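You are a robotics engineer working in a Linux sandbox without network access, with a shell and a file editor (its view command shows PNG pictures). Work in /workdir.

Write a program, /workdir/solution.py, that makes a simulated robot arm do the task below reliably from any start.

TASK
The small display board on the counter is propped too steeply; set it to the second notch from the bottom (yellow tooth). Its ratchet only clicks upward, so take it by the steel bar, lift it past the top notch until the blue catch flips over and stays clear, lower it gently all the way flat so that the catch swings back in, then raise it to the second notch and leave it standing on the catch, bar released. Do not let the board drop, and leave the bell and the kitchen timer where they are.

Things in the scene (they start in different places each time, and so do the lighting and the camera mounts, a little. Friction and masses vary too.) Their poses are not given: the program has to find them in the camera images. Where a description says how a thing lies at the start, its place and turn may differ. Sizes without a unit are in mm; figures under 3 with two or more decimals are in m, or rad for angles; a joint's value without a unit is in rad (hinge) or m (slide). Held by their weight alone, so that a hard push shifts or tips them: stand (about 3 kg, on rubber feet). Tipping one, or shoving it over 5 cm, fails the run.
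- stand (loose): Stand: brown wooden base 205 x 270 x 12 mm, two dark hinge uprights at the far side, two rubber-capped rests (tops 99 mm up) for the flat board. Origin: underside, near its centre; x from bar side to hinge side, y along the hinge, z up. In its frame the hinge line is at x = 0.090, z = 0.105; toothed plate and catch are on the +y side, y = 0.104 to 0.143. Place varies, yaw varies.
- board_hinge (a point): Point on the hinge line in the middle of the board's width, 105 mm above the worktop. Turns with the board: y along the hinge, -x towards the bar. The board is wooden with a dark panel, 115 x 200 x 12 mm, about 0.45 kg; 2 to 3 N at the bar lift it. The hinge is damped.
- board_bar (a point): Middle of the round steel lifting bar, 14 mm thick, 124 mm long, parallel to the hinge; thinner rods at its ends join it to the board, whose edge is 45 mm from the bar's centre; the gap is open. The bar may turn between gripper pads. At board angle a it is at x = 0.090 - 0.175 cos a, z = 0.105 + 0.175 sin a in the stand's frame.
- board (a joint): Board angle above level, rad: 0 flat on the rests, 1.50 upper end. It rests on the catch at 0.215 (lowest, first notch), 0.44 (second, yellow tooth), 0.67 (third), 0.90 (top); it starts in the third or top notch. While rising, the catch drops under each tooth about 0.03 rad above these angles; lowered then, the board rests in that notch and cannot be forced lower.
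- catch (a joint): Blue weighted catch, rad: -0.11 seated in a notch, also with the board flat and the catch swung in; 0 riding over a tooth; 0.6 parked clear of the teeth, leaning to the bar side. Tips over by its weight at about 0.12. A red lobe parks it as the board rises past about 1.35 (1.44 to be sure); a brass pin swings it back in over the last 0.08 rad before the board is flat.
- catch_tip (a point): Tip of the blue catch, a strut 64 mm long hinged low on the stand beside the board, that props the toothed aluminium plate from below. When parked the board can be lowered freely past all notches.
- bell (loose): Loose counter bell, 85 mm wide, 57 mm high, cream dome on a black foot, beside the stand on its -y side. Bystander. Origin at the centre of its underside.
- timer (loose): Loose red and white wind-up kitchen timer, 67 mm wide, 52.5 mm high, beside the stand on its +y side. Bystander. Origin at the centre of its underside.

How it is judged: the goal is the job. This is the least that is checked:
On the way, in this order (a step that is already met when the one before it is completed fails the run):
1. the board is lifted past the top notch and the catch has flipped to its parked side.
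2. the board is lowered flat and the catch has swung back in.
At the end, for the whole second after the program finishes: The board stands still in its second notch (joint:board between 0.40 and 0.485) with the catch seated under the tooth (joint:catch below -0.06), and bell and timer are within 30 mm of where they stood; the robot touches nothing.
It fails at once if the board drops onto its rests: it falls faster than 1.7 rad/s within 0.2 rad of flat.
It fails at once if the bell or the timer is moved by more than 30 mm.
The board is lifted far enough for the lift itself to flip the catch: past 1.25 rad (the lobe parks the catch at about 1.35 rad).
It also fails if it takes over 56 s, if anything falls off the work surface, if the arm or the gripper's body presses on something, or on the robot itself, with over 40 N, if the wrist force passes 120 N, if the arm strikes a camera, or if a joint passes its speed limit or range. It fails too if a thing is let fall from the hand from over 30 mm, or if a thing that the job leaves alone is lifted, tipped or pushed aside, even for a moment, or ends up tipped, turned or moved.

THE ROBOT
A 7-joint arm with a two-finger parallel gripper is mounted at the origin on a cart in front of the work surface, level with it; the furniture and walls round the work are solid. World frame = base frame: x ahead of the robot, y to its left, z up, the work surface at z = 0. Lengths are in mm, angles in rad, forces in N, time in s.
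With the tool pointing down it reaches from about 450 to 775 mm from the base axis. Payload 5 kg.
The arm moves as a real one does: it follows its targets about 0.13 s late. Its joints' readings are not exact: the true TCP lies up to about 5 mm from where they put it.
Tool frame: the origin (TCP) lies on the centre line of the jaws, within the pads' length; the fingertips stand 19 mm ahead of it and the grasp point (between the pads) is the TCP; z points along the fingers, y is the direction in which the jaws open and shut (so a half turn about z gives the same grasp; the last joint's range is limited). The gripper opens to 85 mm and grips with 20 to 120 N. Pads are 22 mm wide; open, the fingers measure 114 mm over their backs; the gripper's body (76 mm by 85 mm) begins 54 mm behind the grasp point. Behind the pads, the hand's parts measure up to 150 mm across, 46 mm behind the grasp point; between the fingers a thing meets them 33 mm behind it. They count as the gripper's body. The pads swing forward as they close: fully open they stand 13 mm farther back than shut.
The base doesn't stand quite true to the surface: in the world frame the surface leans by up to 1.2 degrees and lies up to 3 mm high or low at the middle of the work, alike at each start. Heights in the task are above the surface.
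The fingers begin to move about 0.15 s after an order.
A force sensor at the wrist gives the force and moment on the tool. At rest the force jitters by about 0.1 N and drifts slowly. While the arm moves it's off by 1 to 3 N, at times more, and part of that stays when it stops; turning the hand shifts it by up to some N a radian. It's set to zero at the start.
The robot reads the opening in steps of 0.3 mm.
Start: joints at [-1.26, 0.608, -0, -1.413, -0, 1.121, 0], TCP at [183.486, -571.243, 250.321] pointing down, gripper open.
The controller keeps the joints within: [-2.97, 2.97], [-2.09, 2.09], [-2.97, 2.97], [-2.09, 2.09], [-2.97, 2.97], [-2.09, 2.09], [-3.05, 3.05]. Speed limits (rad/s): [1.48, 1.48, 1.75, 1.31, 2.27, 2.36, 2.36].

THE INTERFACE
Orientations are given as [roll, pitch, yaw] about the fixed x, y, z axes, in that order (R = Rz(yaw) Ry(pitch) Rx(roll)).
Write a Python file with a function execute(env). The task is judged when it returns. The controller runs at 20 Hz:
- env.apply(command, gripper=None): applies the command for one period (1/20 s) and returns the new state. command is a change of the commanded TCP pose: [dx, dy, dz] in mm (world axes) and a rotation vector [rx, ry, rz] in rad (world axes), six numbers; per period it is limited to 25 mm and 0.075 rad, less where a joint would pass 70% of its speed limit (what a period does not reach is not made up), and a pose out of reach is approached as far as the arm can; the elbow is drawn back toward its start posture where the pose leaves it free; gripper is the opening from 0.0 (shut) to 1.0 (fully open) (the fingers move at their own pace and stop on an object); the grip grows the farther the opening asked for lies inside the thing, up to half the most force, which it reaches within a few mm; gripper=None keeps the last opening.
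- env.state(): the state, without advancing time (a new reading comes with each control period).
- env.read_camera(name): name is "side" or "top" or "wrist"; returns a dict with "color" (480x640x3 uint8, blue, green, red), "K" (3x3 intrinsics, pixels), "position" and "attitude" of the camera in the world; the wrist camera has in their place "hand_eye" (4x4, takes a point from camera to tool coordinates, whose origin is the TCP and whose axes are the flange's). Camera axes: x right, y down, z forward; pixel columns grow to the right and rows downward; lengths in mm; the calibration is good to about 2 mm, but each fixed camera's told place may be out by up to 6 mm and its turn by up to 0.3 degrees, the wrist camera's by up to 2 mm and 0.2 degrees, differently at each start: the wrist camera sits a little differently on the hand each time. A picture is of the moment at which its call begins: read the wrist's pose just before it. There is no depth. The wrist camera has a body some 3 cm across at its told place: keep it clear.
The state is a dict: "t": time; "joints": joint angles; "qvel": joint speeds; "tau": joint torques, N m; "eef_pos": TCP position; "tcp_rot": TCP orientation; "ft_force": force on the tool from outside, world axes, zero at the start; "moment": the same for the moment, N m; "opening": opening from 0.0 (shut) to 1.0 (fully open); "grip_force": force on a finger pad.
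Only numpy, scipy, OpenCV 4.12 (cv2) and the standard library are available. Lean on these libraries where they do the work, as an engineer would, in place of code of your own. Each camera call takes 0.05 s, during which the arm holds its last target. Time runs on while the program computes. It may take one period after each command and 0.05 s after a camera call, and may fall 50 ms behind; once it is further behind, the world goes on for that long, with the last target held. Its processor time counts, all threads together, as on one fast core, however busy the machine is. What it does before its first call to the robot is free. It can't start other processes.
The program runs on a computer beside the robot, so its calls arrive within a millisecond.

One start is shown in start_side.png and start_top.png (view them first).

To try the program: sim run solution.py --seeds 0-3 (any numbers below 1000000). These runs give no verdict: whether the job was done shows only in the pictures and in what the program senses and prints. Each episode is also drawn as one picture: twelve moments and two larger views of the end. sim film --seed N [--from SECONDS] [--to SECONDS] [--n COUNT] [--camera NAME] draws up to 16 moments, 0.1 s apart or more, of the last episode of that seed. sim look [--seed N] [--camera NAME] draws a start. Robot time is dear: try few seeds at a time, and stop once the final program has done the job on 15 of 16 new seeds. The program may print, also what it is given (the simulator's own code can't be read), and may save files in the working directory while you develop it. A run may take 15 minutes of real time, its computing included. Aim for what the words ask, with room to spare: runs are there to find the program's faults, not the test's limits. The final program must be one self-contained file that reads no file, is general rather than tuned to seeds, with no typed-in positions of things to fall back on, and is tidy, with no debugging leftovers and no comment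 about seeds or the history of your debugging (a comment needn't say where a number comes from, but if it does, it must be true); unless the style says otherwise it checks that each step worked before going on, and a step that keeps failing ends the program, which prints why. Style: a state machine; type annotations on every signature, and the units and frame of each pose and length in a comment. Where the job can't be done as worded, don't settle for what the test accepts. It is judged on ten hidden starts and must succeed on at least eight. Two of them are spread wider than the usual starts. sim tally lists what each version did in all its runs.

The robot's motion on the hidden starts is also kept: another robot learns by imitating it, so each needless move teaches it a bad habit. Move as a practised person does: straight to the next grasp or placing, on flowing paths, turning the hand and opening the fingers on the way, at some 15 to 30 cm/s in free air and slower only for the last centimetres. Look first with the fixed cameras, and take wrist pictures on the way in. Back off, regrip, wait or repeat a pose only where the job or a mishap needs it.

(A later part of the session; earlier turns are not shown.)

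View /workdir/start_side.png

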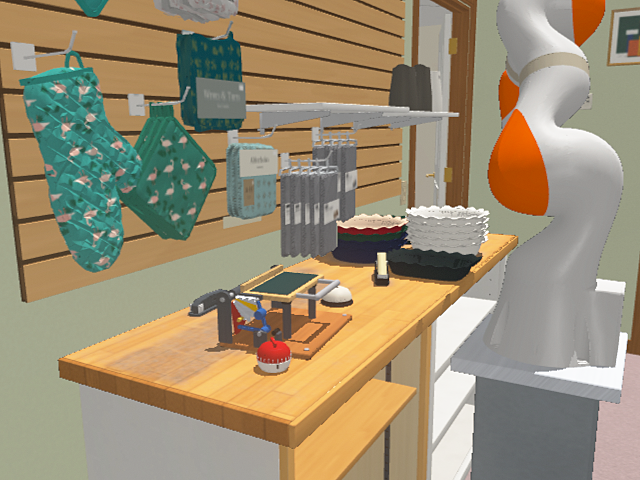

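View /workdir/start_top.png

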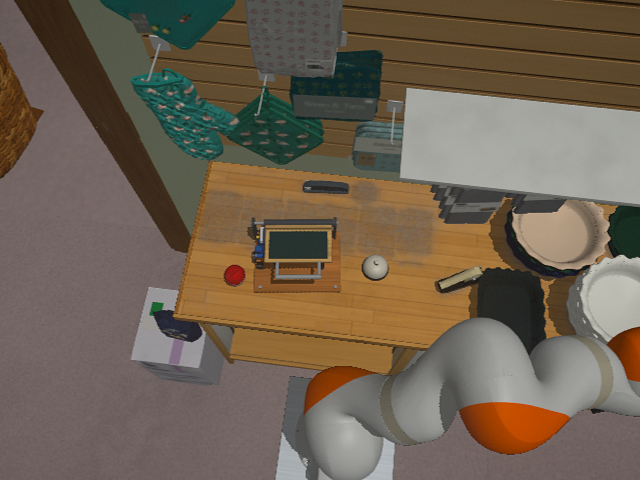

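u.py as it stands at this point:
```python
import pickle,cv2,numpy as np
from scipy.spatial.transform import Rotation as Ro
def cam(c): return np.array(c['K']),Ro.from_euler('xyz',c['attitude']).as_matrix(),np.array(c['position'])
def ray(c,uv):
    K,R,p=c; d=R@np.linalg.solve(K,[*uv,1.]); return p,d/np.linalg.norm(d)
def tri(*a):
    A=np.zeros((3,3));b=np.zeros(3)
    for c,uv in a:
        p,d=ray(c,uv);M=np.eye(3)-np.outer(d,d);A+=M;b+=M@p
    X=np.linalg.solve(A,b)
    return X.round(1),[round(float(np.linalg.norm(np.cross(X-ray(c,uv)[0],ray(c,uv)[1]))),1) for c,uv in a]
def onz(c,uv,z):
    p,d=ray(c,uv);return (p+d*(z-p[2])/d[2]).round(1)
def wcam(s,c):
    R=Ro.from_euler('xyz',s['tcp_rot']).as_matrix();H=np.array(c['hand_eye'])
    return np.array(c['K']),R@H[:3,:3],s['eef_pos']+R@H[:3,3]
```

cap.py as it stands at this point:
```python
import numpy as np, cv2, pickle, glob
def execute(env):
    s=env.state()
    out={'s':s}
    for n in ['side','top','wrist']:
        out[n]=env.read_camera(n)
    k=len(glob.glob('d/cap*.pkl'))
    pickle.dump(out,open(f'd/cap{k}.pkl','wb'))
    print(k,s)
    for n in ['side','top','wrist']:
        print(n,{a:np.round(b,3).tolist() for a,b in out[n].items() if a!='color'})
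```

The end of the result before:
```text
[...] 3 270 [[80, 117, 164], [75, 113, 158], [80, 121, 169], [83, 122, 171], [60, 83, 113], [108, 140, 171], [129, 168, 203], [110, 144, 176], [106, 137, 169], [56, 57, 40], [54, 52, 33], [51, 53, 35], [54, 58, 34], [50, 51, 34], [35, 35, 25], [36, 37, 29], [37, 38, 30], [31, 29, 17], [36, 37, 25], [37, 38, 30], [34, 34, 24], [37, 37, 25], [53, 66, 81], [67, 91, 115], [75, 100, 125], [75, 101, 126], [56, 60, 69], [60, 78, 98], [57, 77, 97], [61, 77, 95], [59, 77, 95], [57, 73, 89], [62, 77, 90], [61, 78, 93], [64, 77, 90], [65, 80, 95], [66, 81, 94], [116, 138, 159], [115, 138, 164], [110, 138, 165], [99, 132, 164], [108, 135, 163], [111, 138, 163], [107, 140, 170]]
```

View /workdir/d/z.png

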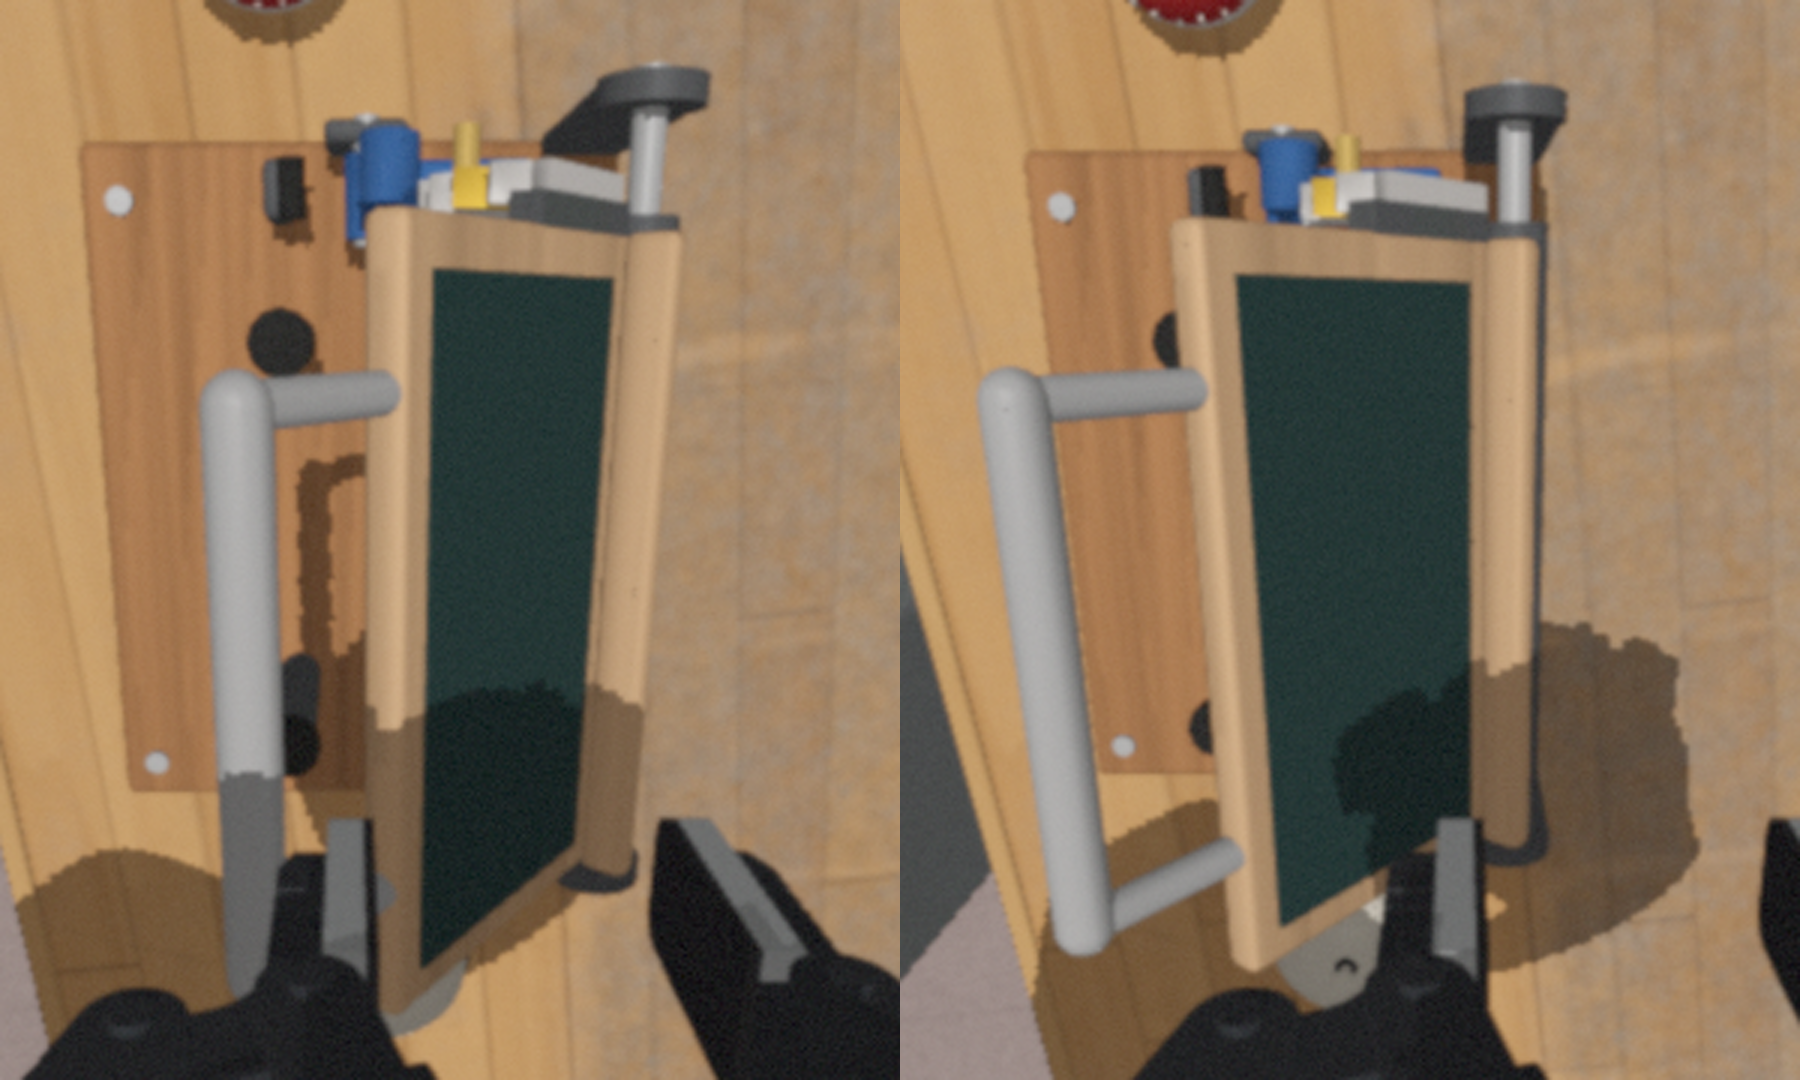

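```bash
cd /workdir; cat > m.py <<'E'
from u import *
from scipy.optimize import least_squares
from scipy.ndimage import map_coordinates
o,l=pickle.load(open('d/sur.pkl','rb'))
C=[wcam(s,c) for s,c in o]
a=lambda x,y:(C[1],(200+(x+.5)/3-.5,20+(y+.5)/3-.5));b=lambda x,y:(C[3],(130+(x-900+.5)/3-.5,20+(y+.5)/3-.5))
c2=lambda x,y:(C[2],(x-1280,y));c4=lambda x,y:(C[4],(x-640,y-480));c0=lambda x,y:(C[0],(x,y))
P=dict(p1=tri(a(434,268),b(1237,274),c2(1799,102)),p2=tri(a(613,279),b(1470,283),c2(1823,106)),p3=tri(a(420,968),b(1281,927),c4(972,735),c0(368,193)),p4=tri(a(575,843),c4(1029,709),c0(414,166)),
s1=tri(a(118,200),b(1061,206),c2(1599,80),c4(867,489)),s2=tri(a(157,763),b(1123,746),c4(882,699),c0(276,205)),
b1=tri(a(237,402),b(1012,400),c2(1750,160)),b2=tri(b(1083,926),c4(909,716),c0(310,183)),h=tri(a(650,140),b(1516,145),c2(1831,52)),w=tri(a(390,165),b(1289,170),c2(1718,66)),r=tri(a(282,342),c2(1677,132),c4(924,524)))
for k,v in P.items():print(k,v)
def proj(c,X):
    K,R,p=c;Y=(X-p)@R@K.T;return Y[:,:2]/Y[:,2:]
def frames(x):
    R=Ro.from_euler('xyz',[x[4],x[5],x[3]]).as_matrix();a=0.9
    return x[:3],R@[-np.cos(a),0,np.sin(a)],R[:,1],R@[np.sin(a),0,np.cos(a)]
def edges(x,c):
    h,r,y,n=frames(x);r0,r1,w,t,yo=x[6:11];f=lambda a,b,t:h+a*r+b*y+t*n
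    q=[f(r0,w+yo,t),f(r1,w+yo,t),f(r1,-w+yo,t),f(r0,-w+yo,t)]
    E=[(q[i],q[(i+1)%4],np.mean(q,0)) for i in range(4)]
    m=f(175,0,0);v=m-c[2];v-=y*(v@y);d=np.linalg.norm(v);v/=d;s=np.cross(v,y)
    for sg in(1,-1):
        off=sg*s*7*np.sqrt(1-49/d/d)-v*49/d;E.append((m+off-45*y,m+off+45*y,m))
    return E
x=np.array([590,197,103,-.105,0,0,30,118,88,7,0.])
x[:3]=(P['b1'][0]+P['b2'][0])/2-175*frames(x)[1]
for rng in(12,6,3,3):
  obs=[]
  for i,c in enumerate(C):
    im=o[i][1]['color'].astype(float);W=im[...,2]-im[...,0]
    for j,(A,B,M) in enumerate(edges(x,c)):
        pa,pb,pm=proj(c,np.array([A,B,M]));t=(pb-pa)/np.linalg.norm(pb-pa);n=np.array([t[1],-t[0]]);n*=np.sign(n@(pa-pm))
        for u in np.linspace(.1,.9,25):
            p=pa+u*(pb-pa);ss=np.arange(-rng-2,rng+2.1,.25);q=p+ss[:,None]*n
            if q.min()<0 or q[:,0].max()>639 or q[:,1].max()>479:continue
            v=map_coordinates(cv2.GaussianBlur(W,(0,0),.8),q.T[::-1],order=1);g=v[8:]-v[:-8];k=g.argmax()
            if g[k]>22:obs.append((i,j,q[k+4]))
  def res(x):
    L={}
    for i,c in enumerate(C):
      for j,(A,B,M) in enumerate(edges(x,c)):
        pa,pb,pm=proj(c,np.array([A,B,M]));t=(pb-pa)/np.linalg.norm(pb-pa);n=np.array([t[1],-t[0]]);L[i,j]=pa,n*np.sign(n@(pa-pm))
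    return np.array([(q-L[i,j][0])@L[i,j][1] for i,j,q in obs]+[x[10]*10])
  r=least_squares(res,x,loss='soft_l1',f_scale=.5,x_scale='jac');x=r.x;print(x.round(3).tolist(),len(obs),np.median(abs(r.fun)))
for i in range(5):print([round(float(np.median([e for e,(a,b,_) in zip(r.fun,obs) if (a,b)==(i,j)] or [99])),2) for j in range(6)])
R=Ro.from_euler('xyz',[x[4],x[5],x[3]]).as_matrix()
for k,v in P.items():print(k,((v[0]-x[:3])@R+[90,0,105]).round(1))
E
python3 m.py
```

```text
p1 (array([492.8, 296.8, 206.6]), [0.1, 0.1, 0.2])
p2 (array([547.4, 291.4, 138.6]), [0.6, 0.6, 1.1])
p3 (array([475. , 120.9, 206.2]), [0.4, 0.5, 1.1, 0.4])
p4 (array([531.1, 112.7, 132.8]), [0.2, 1.0, 0.7])
s1 (array([390.6, 339.8,  18.7]), [0.2, 0.5, 0.5, 0.8])
s2 (array([366.6, 108.2,  17.8]), [0.1, 0.6, 0.2, 0.8])
b1 (array([450.9, 275.3, 246.6]), [0.7, 0.2, 0.6])
b2 (array([438.4, 151.3, 246.2]), [0.6, 0.3, 0.6])
h (array([565.7, 329.4, 112.4]), [1.5, 0.5, 0.9])
w (array([491. , 333.6,  82.1]), [0.5, 0.9, 0.4])
r (array([451.4, 283.6,  96.5]), [0.7, 0.3, 0.6])
[554.32, 202.121, 110.13, -0.101, 0.002, -0.011, 32.555, 119.643, 87.971, 5.561, 0.0] 644 0.2302932763923467
[554.161, 202.119, 110.027, -0.102, 0.002, -0.01, 32.5, 119.678, 88.003, 5.665, 0.0] 637 0.2465905341872381
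[554.088, 202.145, 109.968, -0.101, 0.002, -0.01, 32.433, 119.695, 88.015, 5.713, 0.0] 630 0.24544047396651245
[554.203, 202.153, 110.062, -0.101, 0.002, -0.011, 32.557, 119.696, 87.997, 5.67, -0.0] 630 0.24786874666137274
[99.0, 0.0, 0.01, -0.02, 0.25, 0.0]
[-0.24, -0.01, 0.23, -0.01, -0.24, -0.25]
[0.25, 0.25, -0.82, 0.16, 0.0, 0.25]
[-0.24, 0.0, -0.24, -0.22, -0.5, 0.24]
[99.0, -0.25, 0.0, 0.23, 0.25, -0.26]
p1 [ 20.4  88.2 202.1]
p2 [ 74.5  88.2 133.5]
p3 [ 20.4 -88.6 202.1]
p4 [ 76.3 -91.3 128.1]
s1 [-87.6 120.2  15.2]
s2 [ -88.1 -112.6   14.8]
b1 [-18.7  62.6 242.6]
b2 [-18.6 -62.  242.4]
h [ 88.6 127.8 107.1]
w [ 13.5 124.3  77.6]
r [-20.7  70.6  92.5]
```

```bash
cd /workdir; cat > solution.py <<'E'
"""Reset a ratcheted display board to its second notch.

The top camera finds the stand and the wrist camera refines its pose on the way in. The hand
pinches the steel bar from above and keeps one attitude while it carries the bar round the hinge:
up until the catch is parked, down onto the rests, up past the yellow tooth, down onto the catch.

Units: mm, rad, N, s. Frames:
  world  the robot's base frame.
  hinge  origin in the middle of the hinge line, x from the bar side to the hinge side, y along
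         the hinge towards the catch, z up. Fixed to the stand.
  board  the hinge frame turned about y by the board's angle; the bar lies along -x.
  tool   origin at the TCP, z along the fingers, y across the jaws.
"""
from __future__ import annotations

from dataclasses import dataclass, replace
from enum import Enum, auto
from typing import Any, Callable

import cv2
import numpy as np
from scipy.interpolate import BSpline
from scipy.optimize import least_squares
from scipy.spatial.transform import Rotation

Array = np.ndarray

# The stand: lengths in mm.
HINGE_HEIGHT = 105.0                 # above the worktop
BAR_ARM = 175.0                      # hinge line to the bar's axis
BAR_RADIUS = 7.0
BAR_CLEAR_HALF_LENGTH = 45.0         # stretch of the bar that is clear of its rods
PANEL_X = (-119.7, -32.5)            # edges of the dark panel, board frame
PANEL_HALF_WIDTH = 88.0              # along y, board frame
PANEL_Z = 5.7                        # face of the panel, board frame
WEIGHT_SEATED = (-77.0, 124.0, -33.0)    # the catch's blue weight when seated, hinge frame
WEIGHT_PARKED = (-107.0, 124.0, -40.0)   # the same when parked

# Board angles, rad.
START_NOTCHES = (0.67, 0.90)
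GOAL_NOTCH = 0.44
PARK_ANGLE = 1.44
UPPER_END = 1.50
CLICK_ANGLE = 0.54                   # well past the second tooth, well short of the third
NOTCH_TOLERANCE = 0.07               # less than half the way to the next notch

# The robot: lengths in mm.
PERIOD = 0.05                        # s
SHOULDER = np.array([0.0, 0.0, 360.0])   # world frame
WRIST_TO_TCP = 280.0
MIN_WRIST_REACH = 440.0              # shoulder to wrist, keeping the elbow off its limit
SWING_RADIUS = 420.0                 # TCP from the base axis half way through the approach
JAW_STROKE = 85.0
JAWS_APPROACH = 40.0
JAWS_GRIP = 10.0
JAWS_RELEASE = 32.0
HOVER = 95.0                         # TCP above the bar on the way in
RETREAT = 60.0                       # TCP above the bar after letting go

# Motion.
TRAVEL_SPEED = 280.0                 # mm/s
TRAVEL_ACCEL = 550.0                 # mm/s^2
ARRIVAL_ACCEL = 200.0                # mm/s^2
SWING_SPEED = 0.85                   # rad/s of the board
SWING_ACCEL = 2.0                    # rad/s^2
TOUCH_SPEED = 0.10                   # rad/s, when feeling for a support
TOUCH_ZONE = 0.05                    # rad above a support at which the feeling begins
TOUCH_FORCE = 5.0                    # N, rise along the bar's path that marks a support
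JAM_FORCE = 22.0                     # N along the bar's path
YIELD_GAIN = 0.02                    # mm per N and period, across the bar's path
YIELD_DEADBAND = 1.5                 # N

MIN_MATCH = 0.55                     # share of the outline that a picture has to confirm
MAX_TRIES = 3                        # per state
TIME_LIMIT = 52.0                    # s


class Failure(Exception):
    """The job cannot go on; the message says why."""


# ---------------------------------------------------------------------------------- geometry

@dataclass(frozen=True)
class Board:
    """Where the board is."""

    hinge: Array         # origin of the hinge frame, mm, world
    rotation: Rotation   # hinge frame to world
    angle: float         # rad above level

    def axes(self) -> Array:
        """The board frame's axes as columns, world."""
        return (self.rotation * Rotation.from_rotvec([0.0, self.angle, 0.0])).as_matrix()

    def to_world(self, points: Array) -> Array:
        """Points from the board frame to the world, mm."""
        return points @ self.axes().T + self.hinge

    def bar(self) -> Array:
        """Middle of the bar, mm, world."""
        return self.to_world(np.array([-BAR_ARM, 0.0, 0.0]))

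    def at(self, angle: float) -> Board:
        """The same stand with the board at another angle, rad."""
        return replace(self, angle=angle)


def hand_attitude(board: Board) -> Rotation:
    """Tool to world: jaws across the bar, wrist camera over the catch's side.

    The hand leans about the bar as far towards the robot as the elbow allows with the board
    flat, which keeps the wrist away from the wall when the board is up.
    """
    down = Rotation.from_matrix([[0.0, 1.0, 0.0], [1.0, 0.0, 0.0], [0.0, 0.0, -1.0]])
    flat_bar = board.at(0.0).bar()
    for lean in np.arange(-0.30, 0.31, 0.01):   # rad; positive tips the wrist towards the hinge
        attitude = board.rotation * Rotation.from_rotvec([0.0, lean, 0.0]) * down
        wrist = flat_bar - attitude.apply([0.0, 0.0, WRIST_TO_TCP])
        if np.linalg.norm(wrist - SHOULDER) >= MIN_WRIST_REACH:
            return attitude
    raise Failure("the stand is too close to the robot to lay the board flat")


def smoothstep(share: float) -> float:
    """Ease from 0 to 1 as share goes from 0 to 1."""
    share = min(max(share, 0.0), 1.0)
    return share * share * (3.0 - 2.0 * share)


def timed_path(controls: list[Array], arrival_accel: float) -> tuple[Array, Array]:
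    """Sample a B-spline once a period, from rest to rest.

    Takes control points (mm, world) and the braking (mm/s^2); returns the points (mm, world)
    and the length of path that is left after each (mm).
    """
    degree = min(3, len(controls) - 1)
    knots = np.r_[[0.0] * degree, np.linspace(0, 1, len(controls) - degree + 1), [1.0] * degree]
    curve = BSpline(knots, np.array(controls), degree)(np.linspace(0, 1, 400))
    done = np.r_[0.0, np.cumsum(np.linalg.norm(np.diff(curve, axis=0), axis=1))]
    left = done[-1] - done
    speed = np.sqrt(np.minimum(2 * TRAVEL_ACCEL * done, 2 * arrival_accel * left))
    speed = np.minimum(speed, TRAVEL_SPEED)
    clock = np.r_[0.0, np.cumsum(2 * np.diff(done) / np.maximum(speed[1:] + speed[:-1], 1e-6))]
    ticks = np.linspace(0, clock[-1], int(np.ceil(clock[-1] / PERIOD)) + 1)[1:]
    points = np.column_stack([np.interp(ticks, clock, column) for column in curve.T])
    return points, np.interp(ticks, clock, left)


# ------------------------------------------------------------------------------------ vision

class View:
    """A picture with its camera's pose."""

    def __init__(self, color: Array, intrinsics: Array, axes: Array, position: Array) -> None:
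        self.color = color
        self.intrinsics = np.asarray(intrinsics, float)   # pixels
        self.axes = axes                                  # camera to world
        self.position = np.asarray(position, float)       # mm, world
        # Red less blue is high on wood, even in shadow, and low on the panel and on steel.
        difference = cv2.subtract(color[..., 2], color[..., 0], dtype=cv2.CV_32F)
        self.warmth = cv2.GaussianBlur(difference, (5, 5), 0.7)

    def project(self, points: Array) -> Array:
        """Pixels of points given in mm, world."""
        rays = (points - self.position) @ self.axes @ self.intrinsics.T
        return rays[..., :2] / rays[..., 2:]

    def on_level(self, pixels: Array, height: float) -> Array:
        """Points (mm, world) at which the pixels' rays reach a height (mm, world)."""
        rays = np.c_[pixels, np.ones(len(pixels))] @ np.linalg.inv(self.intrinsics).T @ self.axes.T
        return self.position + rays * ((height - self.position[2]) / rays[:, 2:])

    def warmth_at(self, pixels: Array) -> Array:
        """Warmth at a 2-D grid of pixels; NaN outside the picture."""
        return cv2.remap(self.warmth, pixels.astype(np.float32), None, cv2.INTER_LINEAR,
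                         borderMode=cv2.BORDER_CONSTANT, borderValue=np.nan)


def outline(board: Board, view: View) -> tuple[Array, Array, Array]:
    """Points on the panel's edges and on the bar's silhouette.

    Returns the points (mm), the edges' directions and the outward directions, board frame.
    """
    x_axis, y_axis, _ = np.eye(3)
    eye = (view.position - board.bar()) @ board.axes()
    across = np.cross(eye, y_axis)
    across /= np.linalg.norm(across)
    centre = np.array([np.mean(PANEL_X), 0.0, PANEL_Z])
    half_depth = (PANEL_X[1] - PANEL_X[0]) / 2
    edges = []   # middle, direction, half length, outward, number of points
    for side in (-1.0, 1.0):
        edges += [
            (centre + side * half_depth * x_axis, y_axis, PANEL_HALF_WIDTH, side * x_axis, 18),
            (centre + side * PANEL_HALF_WIDTH * y_axis, x_axis, half_depth, side * y_axis, 10),
            (side * BAR_RADIUS * across - BAR_ARM * x_axis, y_axis, BAR_CLEAR_HALF_LENGTH,
             side * across, 14),
        ]
    rows = [(middle + share * half * along, along, outward)
            for middle, along, half, outward, count in edges
            for share in np.linspace(-0.85, 0.85, count)]
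    points, directions, outwards = np.array(rows).transpose(1, 0, 2)
    return points, directions, outwards


def image_outline(board: Board, view: View) -> tuple[Array, Array, Array]:
    """The outline's points (mm, board frame), their pixels and their outward image normals."""
    points, along, outward = outline(board, view)
    pixels, ahead, outside = view.project(
        board.to_world(np.array([points, points + along, points + outward])))
    normals = (ahead - pixels)[:, ::-1] * [1.0, -1.0]
    normals *= np.sign(np.sum(normals * (outside - pixels), axis=1, keepdims=True))
    return points, pixels, normals / np.maximum(np.linalg.norm(normals, axis=1, keepdims=True), 1e-9)


def pixels_per_mm(board: Board, view: View) -> float:
    """The picture's scale at the bar."""
    return float(view.intrinsics[0, 0] / np.linalg.norm(board.bar() - view.position))


def slide_to_match(board: Board, view: View, reach: float) -> tuple[Board, float]:
    """Shift the stand on the worktop by up to reach (mm) to where its outline fits best.

    Also returns the mean rise of warmth across the outline there.
    """
    points, _, normals = image_outline(board, view)
    steps = np.arange(-reach, reach + 1.0, 3.0)
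    shifts = np.array([(x, y, 0.0) for x in steps for y in steps])
    pixels = view.project(board.to_world(points) + shifts[:, None])
    probe = normals * max(1.5, 3.0 * pixels_per_mm(board, view))
    rise = view.warmth_at(pixels + probe) - view.warmth_at(pixels - probe)
    scores = np.clip(np.nan_to_num(rise), -45.0, 45.0).mean(axis=1)
    best = int(np.argmax(scores))
    return replace(board, hinge=board.hinge + shifts[best]), float(scores[best])


def find_edges(board: Board, view: View, reach: float) -> tuple[Array, Array, Array]:
    """Look up to reach (pixels) either side of the outline for a step from cool to wood.

    Returns the points that have one (mm, board frame), the steps' pixels and their normals.
    """
    points, pixels, normals = image_outline(board, view)
    offsets = np.arange(-reach - 1.5, reach + 1.51, 0.25)
    profile = view.warmth_at(pixels[:, None] + offsets[:, None] * normals[:, None])
    rise = np.nan_to_num(profile[:, 12:] - profile[:, :-12])
    found = pixels + offsets[6:-6][rise.argmax(axis=1), None] * normals
    good = rise.max(axis=1) > 18.0
    return points[good], found[good], normals[good]


def fit_board(board: Board, view: View, spread: Array) -> tuple[Board, float]:
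    """Fit the stand's pose to a picture; also returns the share of the outline confirmed.

    spread is how far the pose may be out: x, y, z (mm) and turns about them (rad), world.
    """
    total = len(outline(board, view)[0])
    pivot = board.bar()

    def moved(change: Array) -> Board:
        turn = Rotation.from_rotvec(change[3:] * spread[3:])
        hinge = pivot + turn.apply(board.hinge - pivot) + change[:3] * spread[:3]
        return Board(hinge, turn * board.rotation, board.angle)

    def residuals(change: Array, points: Array, found: Array, normals: Array) -> Array:
        pixels = view.project(moved(change).to_world(points))
        return np.r_[np.sum((pixels - found) * normals, axis=1), 0.5 * change]

    change = np.zeros(6)
    for reach in (max(2.0, 5.0 * pixels_per_mm(board, view)), 2.0):
        edges = find_edges(moved(change), view, reach)
        fit = least_squares(residuals, change, args=edges, loss="soft_l1", f_scale=0.7,
                            ftol=1e-3, max_nfev=8)
        change = fit.x
    return moved(change), float(np.sum(np.abs(fit.fun[:-6]) < 1.2) / total)


def panel_guesses(view: View) -> list[Board]:
    """Poses that would explain each dark, panel-sized patch in the top camera's picture."""
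    dark = (view.warmth < 15.0) & (view.color[..., 1] < 110)
    dark = cv2.morphologyEx(dark.astype(np.uint8), cv2.MORPH_OPEN, np.ones((3, 3), np.uint8))
    centre = np.array([np.mean(PANEL_X), 0.0, PANEL_Z])
    level = Board(np.array([0.0, 0.0, HINGE_HEIGHT]), Rotation.identity(), np.mean(START_NOTCHES))
    height = level.to_world(centre)[2]
    guesses = []
    for contour in cv2.findContours(dark, cv2.RETR_LIST, cv2.CHAIN_APPROX_NONE)[0]:
        if cv2.contourArea(contour) < 100:
            continue
        patch = view.on_level(contour[:, 0].astype(float), height)[:, :2].astype(np.float32)
        middle, sides, degrees = cv2.minAreaRect(patch)
        if not (150.0 < max(sides) < 230.0 and min(sides) < 100.0):
            continue
        yaw = np.radians(degrees) + (np.pi / 2 if sides[0] > sides[1] else 0.0)
        if np.dot([np.cos(yaw), np.sin(yaw)], middle) < 0:   # the bar faces the robot
            yaw += np.pi
        for notch in START_NOTCHES:
            guess = Board(level.hinge, Rotation.from_euler("z", yaw), notch)
            shift = np.r_[middle - guess.to_world(centre)[:2], 0.0]
            guesses.append(replace(guess, hinge=guess.hinge + shift))
    return guesses


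def locate_from_above(view: View) -> Board | None:
    """The stand and its notch as the top camera sees them, or None."""
    matches = [slide_to_match(guess, view, 9.0) for guess in panel_guesses(view)]
    if not matches:
        return None
    best = max(matches, key=lambda match: match[1])[0]
    board, share = fit_board(best, view, np.array([10.0, 10.0, 0.1, 1e-4, 1e-4, 0.1]))
    return board if share >= MIN_MATCH else None


def locate_from_wrist(board: Board, view: View, reach: float) -> Board | None:
    """Refine a pose that is out by up to reach (mm) with a wrist picture, or None."""
    guess, _ = slide_to_match(board, view, reach)
    board, share = fit_board(guess, view, np.array([5.0, 5.0, 5.0, 0.01, 0.01, 0.03]))
    return board if share >= MIN_MATCH else None


def measure_angle(board: Board, view: View) -> float | None:
    """The angle (rad) at which the board stands in a wrist picture, or None."""
    angles = np.arange(0.0, 1.0, 0.02)
    scores = [slide_to_match(board.at(angle), view, 0.0)[1] for angle in angles]
    return float(angles[np.argmax(scores)]) if max(scores) > 15.0 else None


def catch_is_parked(board: Board, view: View) -> bool | None:
    """Whether the catch's blue weight is at its parked or its seated place; None if at neither."""
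    places = board.at(0.0).to_world(np.array([WEIGHT_SEATED, WEIGHT_PARKED]))
    shares = []
    for place in places:
        size = int(12.0 * view.intrinsics[0, 0] / np.linalg.norm(place - view.position))
        patch = cv2.getRectSubPix(view.warmth, (size, size), tuple(view.project(place)))
        shares.append(float(np.mean(patch < -30.0)))
    seated, parked = shares
    return parked > seated if abs(parked - seated) > 0.3 else None


# ------------------------------------------------------------------------------------- robot

class Robot:
    """The arm, with a record of the pose it was last told to take."""

    def __init__(self, env: Any) -> None:
        self.env = env
        self.state = env.state()
        self.target, self.attitude = self.pose()   # mm, world; tool to world
        self.force_zero = np.zeros(3)              # N, world

    def pose(self) -> tuple[Array, Rotation]:
        """The measured TCP position (mm, world) and attitude (tool to world)."""
        return np.array(self.state["eef_pos"]), Rotation.from_euler("xyz", self.state["tcp_rot"])

    def force(self) -> Array:
        """Force on the tool, N, world."""
        return np.asarray(self.state["ft_force"]) - self.force_zero

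    def jaws(self) -> float:
        """The opening, mm."""
        return float(self.state["opening"]) * JAW_STROKE

    def step(self, target: Array | None = None, attitude: Rotation | None = None,
             jaws: float | None = None) -> None:
        """Spend one period on a target (mm, world), an attitude and an opening (mm)."""
        if self.state["t"] > TIME_LIMIT:
            raise Failure("out of time")
        target = self.target if target is None else target
        attitude = self.attitude if attitude is None else attitude
        command = np.r_[target - self.target, (attitude * self.attitude.inv()).as_rotvec()]
        self.state = self.env.apply(command, None if jaws is None else jaws / JAW_STROKE)
        self.target, self.attitude = target, attitude

    def wait(self, periods: int) -> None:
        """Hold the target."""
        for _ in range(periods):
            self.step()

    def move_to(self, goal: Array) -> None:
        """Go straight to a point, mm, world."""
        for point in timed_path([self.target, goal], TRAVEL_ACCEL)[0]:
            self.step(point)

    def top_view(self) -> View:
        """A picture from the top camera."""
        shot = self.env.read_camera("top")
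        axes = Rotation.from_euler("xyz", shot["attitude"]).as_matrix()
        return View(shot["color"], shot["K"], axes, shot["position"])

    def wrist_view(self) -> View:
        """A picture from the wrist camera."""
        self.state = self.env.state()
        position, attitude = self.pose()
        shot = self.env.read_camera("wrist")
        mount = np.array(shot["hand_eye"])   # camera to tool, mm
        return View(shot["color"], shot["K"], attitude.as_matrix() @ mount[:3, :3],
                    position + attitude.apply(mount[:3, 3]))


# ----------------------------------------------------------------------------- state machine

class State(Enum):
    LOCATE = auto()
    APPROACH = auto()
    GRASP = auto()
    BACK_OFF = auto()
    PARK_CATCH = auto()
    LAY_FLAT = auto()
    SET_NOTCH = auto()
    RELEASE = auto()
    INSPECT = auto()
    DONE = auto()


class Job:
    """Each state's method does one step, checks it and returns the next state."""

    board: Board   # set by LOCATE; while the bar is held its angle is the commanded one

    def __init__(self, env: Any) -> None:
        self.robot = Robot(env)
        self.give = np.zeros(3)   # TCP target less the bar's modelled place, mm, world
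        self.trouble = ""         # why the last step had to be repeated

    def run(self) -> None:
        """Step through the states until the job is done."""
        steps: dict[State, Callable[[], State]] = {
            State.LOCATE: self.locate,
            State.APPROACH: self.approach,
            State.GRASP: self.grasp,
            State.BACK_OFF: self.back_off,
            State.PARK_CATCH: self.park_catch,
            State.LAY_FLAT: self.lay_flat,
            State.SET_NOTCH: self.set_notch,
            State.RELEASE: self.release,
            State.INSPECT: self.inspect,
        }
        tries = dict.fromkeys(steps, 0)
        state = State.LOCATE
        while state is not State.DONE:
            tries[state] += 1
            if tries[state] > MAX_TRIES:
                raise Failure(f"{state.name} tried {MAX_TRIES} times: {self.trouble}")
            state = steps[state]()

    def retry(self, state: State, trouble: str) -> State:
        """Note what went wrong and pass on the state that mends it."""
        self.trouble = trouble
        print(f"{trouble}; going to {state.name}")
        return state

    def locate(self) -> State:
        """Find the stand with the top camera."""
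        board = locate_from_above(self.robot.top_view())
        if board is None:
            return self.retry(State.LOCATE, "the top camera does not show the board")
        self.board = board
        return State.APPROACH

    def approach(self) -> State:
        """Sweep over the bar and down astride it, steering by wrist pictures on the way."""
        robot = self.robot
        first_attitude, attitude = robot.attitude, hand_attitude(self.board)
        planned_bar = self.board.bar()
        points, lengths_left = timed_path(self.way_in(planned_bar, attitude), ARRIVAL_ACCEL)
        turn = (attitude * first_attitude.inv()).as_rotvec()
        turn_periods = max(int(np.sum(lengths_left > HOVER)), 8)
        looks = [(HOVER, 24.0), (0.55 * HOVER, 6.0)]   # path left and search reach, mm
        shift, twist = np.zeros(3), np.zeros(3)        # corrections: mm and rad, world
        wanted_shift, wanted_twist = np.zeros(3), np.zeros(3)
        seen = False
        for count, (point, left) in enumerate(zip(points, lengths_left), 1):
            shift += 0.25 * (wanted_shift - shift)
            twist += 0.25 * (wanted_twist - twist)
            turned = Rotation.from_rotvec(turn * smoothstep(count / turn_periods)) * first_attitude
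            robot.step(point + shift, Rotation.from_rotvec(twist) * turned, JAWS_APPROACH)
            if looks and left < looks[0][0]:
                reach = looks.pop(0)[1]
                board = locate_from_wrist(self.board, robot.wrist_view(), reach if seen else 24.0)
                if board is not None:
                    self.board, seen = board, True
                    wanted_shift = board.bar() - planned_bar
                    wanted_twist = np.cross(attitude.apply([1.0, 0.0, 0.0]), board.axes()[:, 1])
                elif not looks and not seen:
                    return self.retry(State.BACK_OFF, "the wrist camera does not show the board")
            if left < HOVER and np.linalg.norm(robot.force()) > 12.0:
                return self.retry(State.BACK_OFF, "the fingers struck something")
        return State.GRASP

    def way_in(self, bar: Array, attitude: Rotation) -> list[Array]:
        """Control points (mm, world) of a path that ends along the fingers at the bar (mm, world)."""
        start = self.robot.target
        back = attitude.apply([0.0, 0.0, -1.0])
        over = bar + HOVER * back
        if np.linalg.norm(over - start) < 2.0 * HOVER:
            return [start, over, bar + 0.6 * HOVER * back, bar]
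        # Swinging close round the base keeps the hand clear of the wall and what hangs on it.
        bearing = start[:2] / np.linalg.norm(start[:2]) + over[:2] / np.linalg.norm(over[:2])
        via = np.r_[SWING_RADIUS * bearing / np.linalg.norm(bearing), over[2]]
        lead_in = over + HOVER * (via - over) / np.linalg.norm(via - over)
        return [start, via, lead_in, over, bar + 0.5 * HOVER * back, bar]

    def grasp(self) -> State:
        """Close on the bar."""
        robot = self.robot
        robot.step(jaws=JAWS_GRIP)
        robot.wait(2)
        robot.force_zero = np.array(robot.state["ft_force"])
        robot.target, robot.attitude = robot.pose()
        self.give = robot.target - self.board.bar()
        for _ in range(20):
            before = robot.jaws()
            robot.step()
            if robot.state["grip_force"] > 5.0 and abs(robot.jaws() - before) < 0.4:
                break
        if not self.holds_bar() or np.linalg.norm(self.give) > 6.0:
            return self.retry(State.BACK_OFF, "the fingers missed the bar")
        return State.PARK_CATCH

    def back_off(self) -> State:
        """Open and rise clear of the bar for another approach."""
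        self.let_go(HOVER)
        return State.APPROACH

    def park_catch(self) -> State:
        """Lift the board until the lobe has thrown the catch clear."""
        for angle in (PARK_ANGLE, UPPER_END - 0.02):
            self.swing(angle)
            self.robot.wait(3)
            if catch_is_parked(self.board, self.robot.wrist_view()):
                return State.LAY_FLAT
        return self.retry(State.PARK_CATCH, "the catch has not flipped over")

    def lay_flat(self) -> State:
        """Lower the board onto its rests, which swings the catch back in."""
        if not self.set_down(0.0):
            return self.retry(State.PARK_CATCH, "the board did not come down onto its rests")
        for _ in range(4):
            if catch_is_parked(self.board, self.robot.wrist_view()) is False:
                return State.SET_NOTCH
            self.robot.wait(2)
        return self.retry(State.LAY_FLAT, "the catch has not swung back in")

    def set_notch(self) -> State:
        """Raise the board past the yellow tooth and lower it onto the catch."""
        self.swing(CLICK_ANGLE)
        if not self.set_down(GOAL_NOTCH):
            return self.retry(State.PARK_CATCH, "the catch did not take the board in the second notch")
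        return State.RELEASE

    def release(self) -> State:
        """Leave the board standing on the catch."""
        self.let_go(RETREAT)
        return State.INSPECT

    def inspect(self) -> State:
        """Confirm the notch and the catch in a last picture."""
        view = self.robot.wrist_view()
        angle = measure_angle(self.board, view)
        if angle is None:
            return self.retry(State.INSPECT, "the wrist camera does not show the board")
        self.board = self.board.at(angle)
        if abs(angle - GOAL_NOTCH) > NOTCH_TOLERANCE:
            return self.retry(State.APPROACH, f"the board stands at {angle:.2f} rad")
        if catch_is_parked(self.board, view) is not False:
            return self.retry(State.INSPECT, "the catch is not seen seated")
        print(f"done: the board stands on the catch at {angle:.2f} rad")
        return State.DONE

    def holds_bar(self) -> bool:
        """Whether something as thick as the bar is between the pads."""
        return self.robot.state["grip_force"] > 2.0 and abs(self.robot.jaws() - 2 * BAR_RADIUS) < 5.0

    def let_go(self, height: float) -> None:
        """Open the jaws and draw back along the fingers to height (mm) above the bar."""
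        robot = self.robot
        for _ in range(20):
            robot.step(jaws=JAWS_RELEASE)
            if robot.jaws() > 2 * BAR_RADIUS + 6.0:
                robot.move_to(self.board.bar() - robot.attitude.apply([0.0, 0.0, height]))
                return
        raise Failure("the gripper does not open")

    def carry(self, angle: float) -> float:
        """Spend one period taking the bar to a board angle (rad), yielding across its path.

        Returns the force (N) with which the bar pushes the hand upward along that path.
        """
        if not self.holds_bar():
            raise Failure("the bar has slipped out of the fingers")
        self.board = self.board.at(angle)
        axes = self.board.axes()
        force = self.robot.force() @ axes   # N, board frame
        strain = force[:2] - np.clip(force[:2], -YIELD_DEADBAND, YIELD_DEADBAND)
        self.give = self.give + axes[:, :2] @ (YIELD_GAIN * strain)
        self.robot.step(self.board.bar() + self.give)
        return float(self.robot.force() @ axes[:, 2])

    def swing(self, goal: float, end_speed: float = 0.0) -> bool:
        """Turn the board to an angle (rad), arriving at end_speed (rad/s); False if blocked."""
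        sign = np.sign(goal - self.board.angle)
        speed = 0.0
        while (left := abs(goal - self.board.angle)) > 1e-6:
            braking = np.sqrt(end_speed ** 2 + 2 * SWING_ACCEL * left) - SWING_ACCEL * PERIOD / 2
            speed = min(speed + SWING_ACCEL * PERIOD, SWING_SPEED, max(braking, 0.03))
            if -sign * self.carry(self.board.angle + sign * min(speed * PERIOD, left)) > JAM_FORCE:
                return False
        return True

    def set_down(self, support: float) -> bool:
        """Lower the board until something carries it; True if that is at the given angle (rad)."""
        if not self.swing(support + TOUCH_ZONE, TOUCH_SPEED):
            return False
        while self.board.angle > support - NOTCH_TOLERANCE:
            if self.carry(self.board.angle - TOUCH_SPEED * PERIOD) > TOUCH_FORCE:
                return True
        return False


def execute(env: Any) -> None:
    """Set the board to its second notch, or print why that could not be done."""
    try:
        Job(env).run()
    except Failure as failure:
        print(f"stopped: {failure}")
E
for s in $(seq 20 39); do sim look --seed $s --camera top >/dev/null; done; ls pics | wc -l
cat > t1.py <<'E'
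from u import *
import solution as S,time
d=[pickle.load(open(f'd/cap{k}.pkl','rb'))['top'] for k in (0,1)]
L=[(c['color'],c) for c in d]
import glob,re
for f in sorted(glob.glob('pics/look_*.png'),key=lambda f:int(re.findall(r'\d+',f)[0])):
    i=int(re.findall(r'\d+',f)[0])
    if i<14 and i>1 and i%2: continue
    L.append((cv2.imread(f),d[0]))
T=[]
for im,c in L:
    t=time.process_time();v=S.View(im,*cam(c));m=[S.slide_to_match(g,v,9.) for g in S.panel_guesses(v)];b=S.locate_from_above(v);t=time.process_time()-t
    if b is None: print('NONE',[round(x[1]) for x in m]);continue
    sh=S.fit_board(b,v,np.array([10.0, 10.0, 0.1, 1e-4, 1e-4, 0.1]))[1]
    print(b.hinge.round(),b.rotation.as_euler('xyz')[2].round(2),b.angle,round(sh,2),[round(x[1]) for x in m],round(t,3),np.linalg.norm(b.at(0).bar()[:2]).round(),S.hand_attitude(b).apply([0,0,-1]).round(2))
    c0=v.project(b.bar()).astype(int);x,y=c0[0]-60,c0[1]-55
    z=cv2.resize(im[y:y+90,x:x+120],None,fx=3,fy=3)
    for p in S.image_outline(b,v)[1]: cv2.circle(z,tuple(((p-[x,y]+.5)*3).astype(int).tolist()),1,(0,0,255),-1)
    T.append(z)
while len(T)%5:T.append(T[0]*0)
cv2.imwrite('d/z.png',np.vstack([np.hstack(T[i:i+5]) for i in range(0,len(T),5)]))
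o,l=pickle.load(open('d/sur.pkl','rb'))
b=S.locate_from_above(S.View(d[0]['color'],*cam(d[0])))
for s,c in o:
    t=time.process_time();v=S.View(c['color'],*wcam(s,c));g,_=S.slide_to_match(b,v,24.);r,sh=S.fit_board(g,v,np.array([5.0, 5.0, 5.0, 0.01, 0.01, 0.03]))
    print(r.hinge.round(1),r.bar().round(1),r.rotation.as_euler('xyz').round(3),sh,round(time.process_time()-t,3),S.catch_is_parked(r,v),S.measure_angle(r,v))
E
OMP_NUM_THREADS=1 python3 t1.py
```

View /workdir/d/z.png

```text
34
[559. 199. 105.] -0.11 0.9 0.98 [8, 11, 10, 45, 9, 4] 0.025 442.0 [-0.01  0.    1.  ]
[615. 188. 105.] 0.09 0.67 1.0 [3, 2, 9, 12, 45, 20, 8, 7] 0.023 473.0 [-0.12 -0.01  0.99]
[659. 258. 105.] 0.06 0.67 0.95 [7, 10, 45, 19] 0.018 543.0 [-0.29 -0.02  0.96]
[557. 211. 105.] 0.36 0.67 1.0 [8, 11, 8, 7, 42, 22, 6, 3] 0.022 421.0 [0.07 0.02 1.  ]
[588. 327. 105.] 0.3 0.67 1.0 [0, 0, 7, 9, 45, 19] 0.022 503.0 [-0.23 -0.07  0.97]
[625. 135. 105.] -0.37 0.67 0.95 [0, 0, 1, 1, 5, 3, 3, 5, 6, 8, 43, 21, 11, 9] 0.029 503.0 [-0.28  0.11  0.96]
[562.  63. 105.] -0.25 0.67 1.0 [3, 6, 45, 16] 0.018 407.0 [ 0.14 -0.03  0.99]
[527. 279. 105.] -0.05 0.67 0.83 [6, 9, 8, 5, 40, 23] 0.021 455.0 [-0.07  0.    1.  ]
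[534. 257. 105.] 0.1 0.67 1.0 [7, 8, 45, 20, 9, 7] 0.021 432.0 [0.03 0.   1.  ]
[656. 185. 105.] -0.21 0.67 0.94 [1, 3, 9, 12, 3, 5, 44, 22, 6, 4, 8, 4, 8, 8, 5, 11, 4, 5] 0.035 533.0 [-0.29  0.06  0.96]
[580. 202. 105.] -0.06 0.9 1.0 [2, 1, 2, 2, 5, 6, 10, 45] 0.024 458.0 [-0.07  0.    1.  ]
NONE [7, 9, 20, 15, 1, 27, 6, 5]
[625. 231. 105.] -0.07 0.67 1.0 [2, 2, 3, 2, 44, 16] 0.021 513.0 [-0.29  0.02  0.96]
[607.  70. 105.] -0.05 0.9 0.92 [7, 7, 5, 7, 11, 44, 9, 3] 0.024 440.0 [-0.  0.  1.]
[626. 142. 105.] 0.21 0.67 1.0 [6, 8, 45, 16, 8, 5] 0.022 467.0 [-0.1  -0.02  1.  ]
[597. 244. 105.] 0.12 0.9 1.0 [6, 7, 6, 8, 7, 45] 0.021 479.0 [-0.15 -0.02  0.99]
[622. 205. 105.] -0.18 0.9 0.99 [8, 10, 3, 6, 12, 45] 0.023 508.0 [-0.29  0.05  0.96]
[605. 166. 105.] -0.36 0.9 1.0 [0, 0, 2, 2, 1, 6, 7, 10, 13, 45] 0.026 496.0 [-0.28  0.1   0.96]
[515. 262. 105.] -0.02 0.9 1.0 [6, 7, 9, 13, 15, 45, 4, 4] 0.023 431.0 [ 0.04 -0.    1.  ]
[688. 207. 105.] 0.25 0.9 0.99 [6, 8, 2, 4, 19, 45] 0.021 544.0 [-0.29 -0.07  0.96]
[577.  33. 105.] -0.23 0.9 1.0 [2, 1, 7, 9, 11, 42] 0.022 413.0 [ 0.11 -0.02  0.99]
NONE [1, 1, 13, 12, 8, 20]
[611. 138. 105.] -0.32 0.67 0.99 [7, 10, 9, 4, 45, 18] 0.023 484.0 [-0.21  0.07  0.98]
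NONE [1, 1, 1, 0, 5, 6, 2, 3, 9, 6, 4, 1]
NONE [4, 5]
[561.  59. 105.] -0.21 0.9 1.0 [1, 0, 6, 7, 17, 45, 6, 3] 0.024 401.0 [ 0.16 -0.03  0.99]
[560. 180. 105.] 0.24 0.67 1.0 [1, 2, 6, 7, 7, 10, 45, 15, 5, 3] 0.027 414.0 [0.1  0.02 1.  ]
[632.  93. 105.] -0.07 0.9 1.0 [5, 7, 14, 45, 7, 3] 0.027 469.0 [-0.11  0.01  0.99]
[592.  94. 105.] -0.31 0.67 0.99 [7, 9, 45, 15, 10, 4, 16, 4] 0.026 450.0 [-0.04  0.01  1.  ]
[553.9 202.2 110.2] [444.6 212.9 246.4] [ 0.004 -0.008 -0.102] 0.7619047619047619 0.01 None 0.92
[554.  201.9 110.1] [444.6 212.9 246.3] [ 0.002 -0.008 -0.102] 0.9404761904761905 0.011 False 0.9
[554.9 202.1 108.9] [445.1 213.4 244.7] [-0.001 -0.012 -0.101] 0.7857142857142857 0.011 False 0.9
[554.3 201.8 110. ] [444.2 213.  245.6] [ 0.002 -0.014 -0.103] 0.9523809523809523 0.011 False 0.88
[554.3 202.  109.6] [444.6 212.8 245.5] [ 0.003 -0.011 -0.101] 0.8690476190476191 0.011 None 0.88
```

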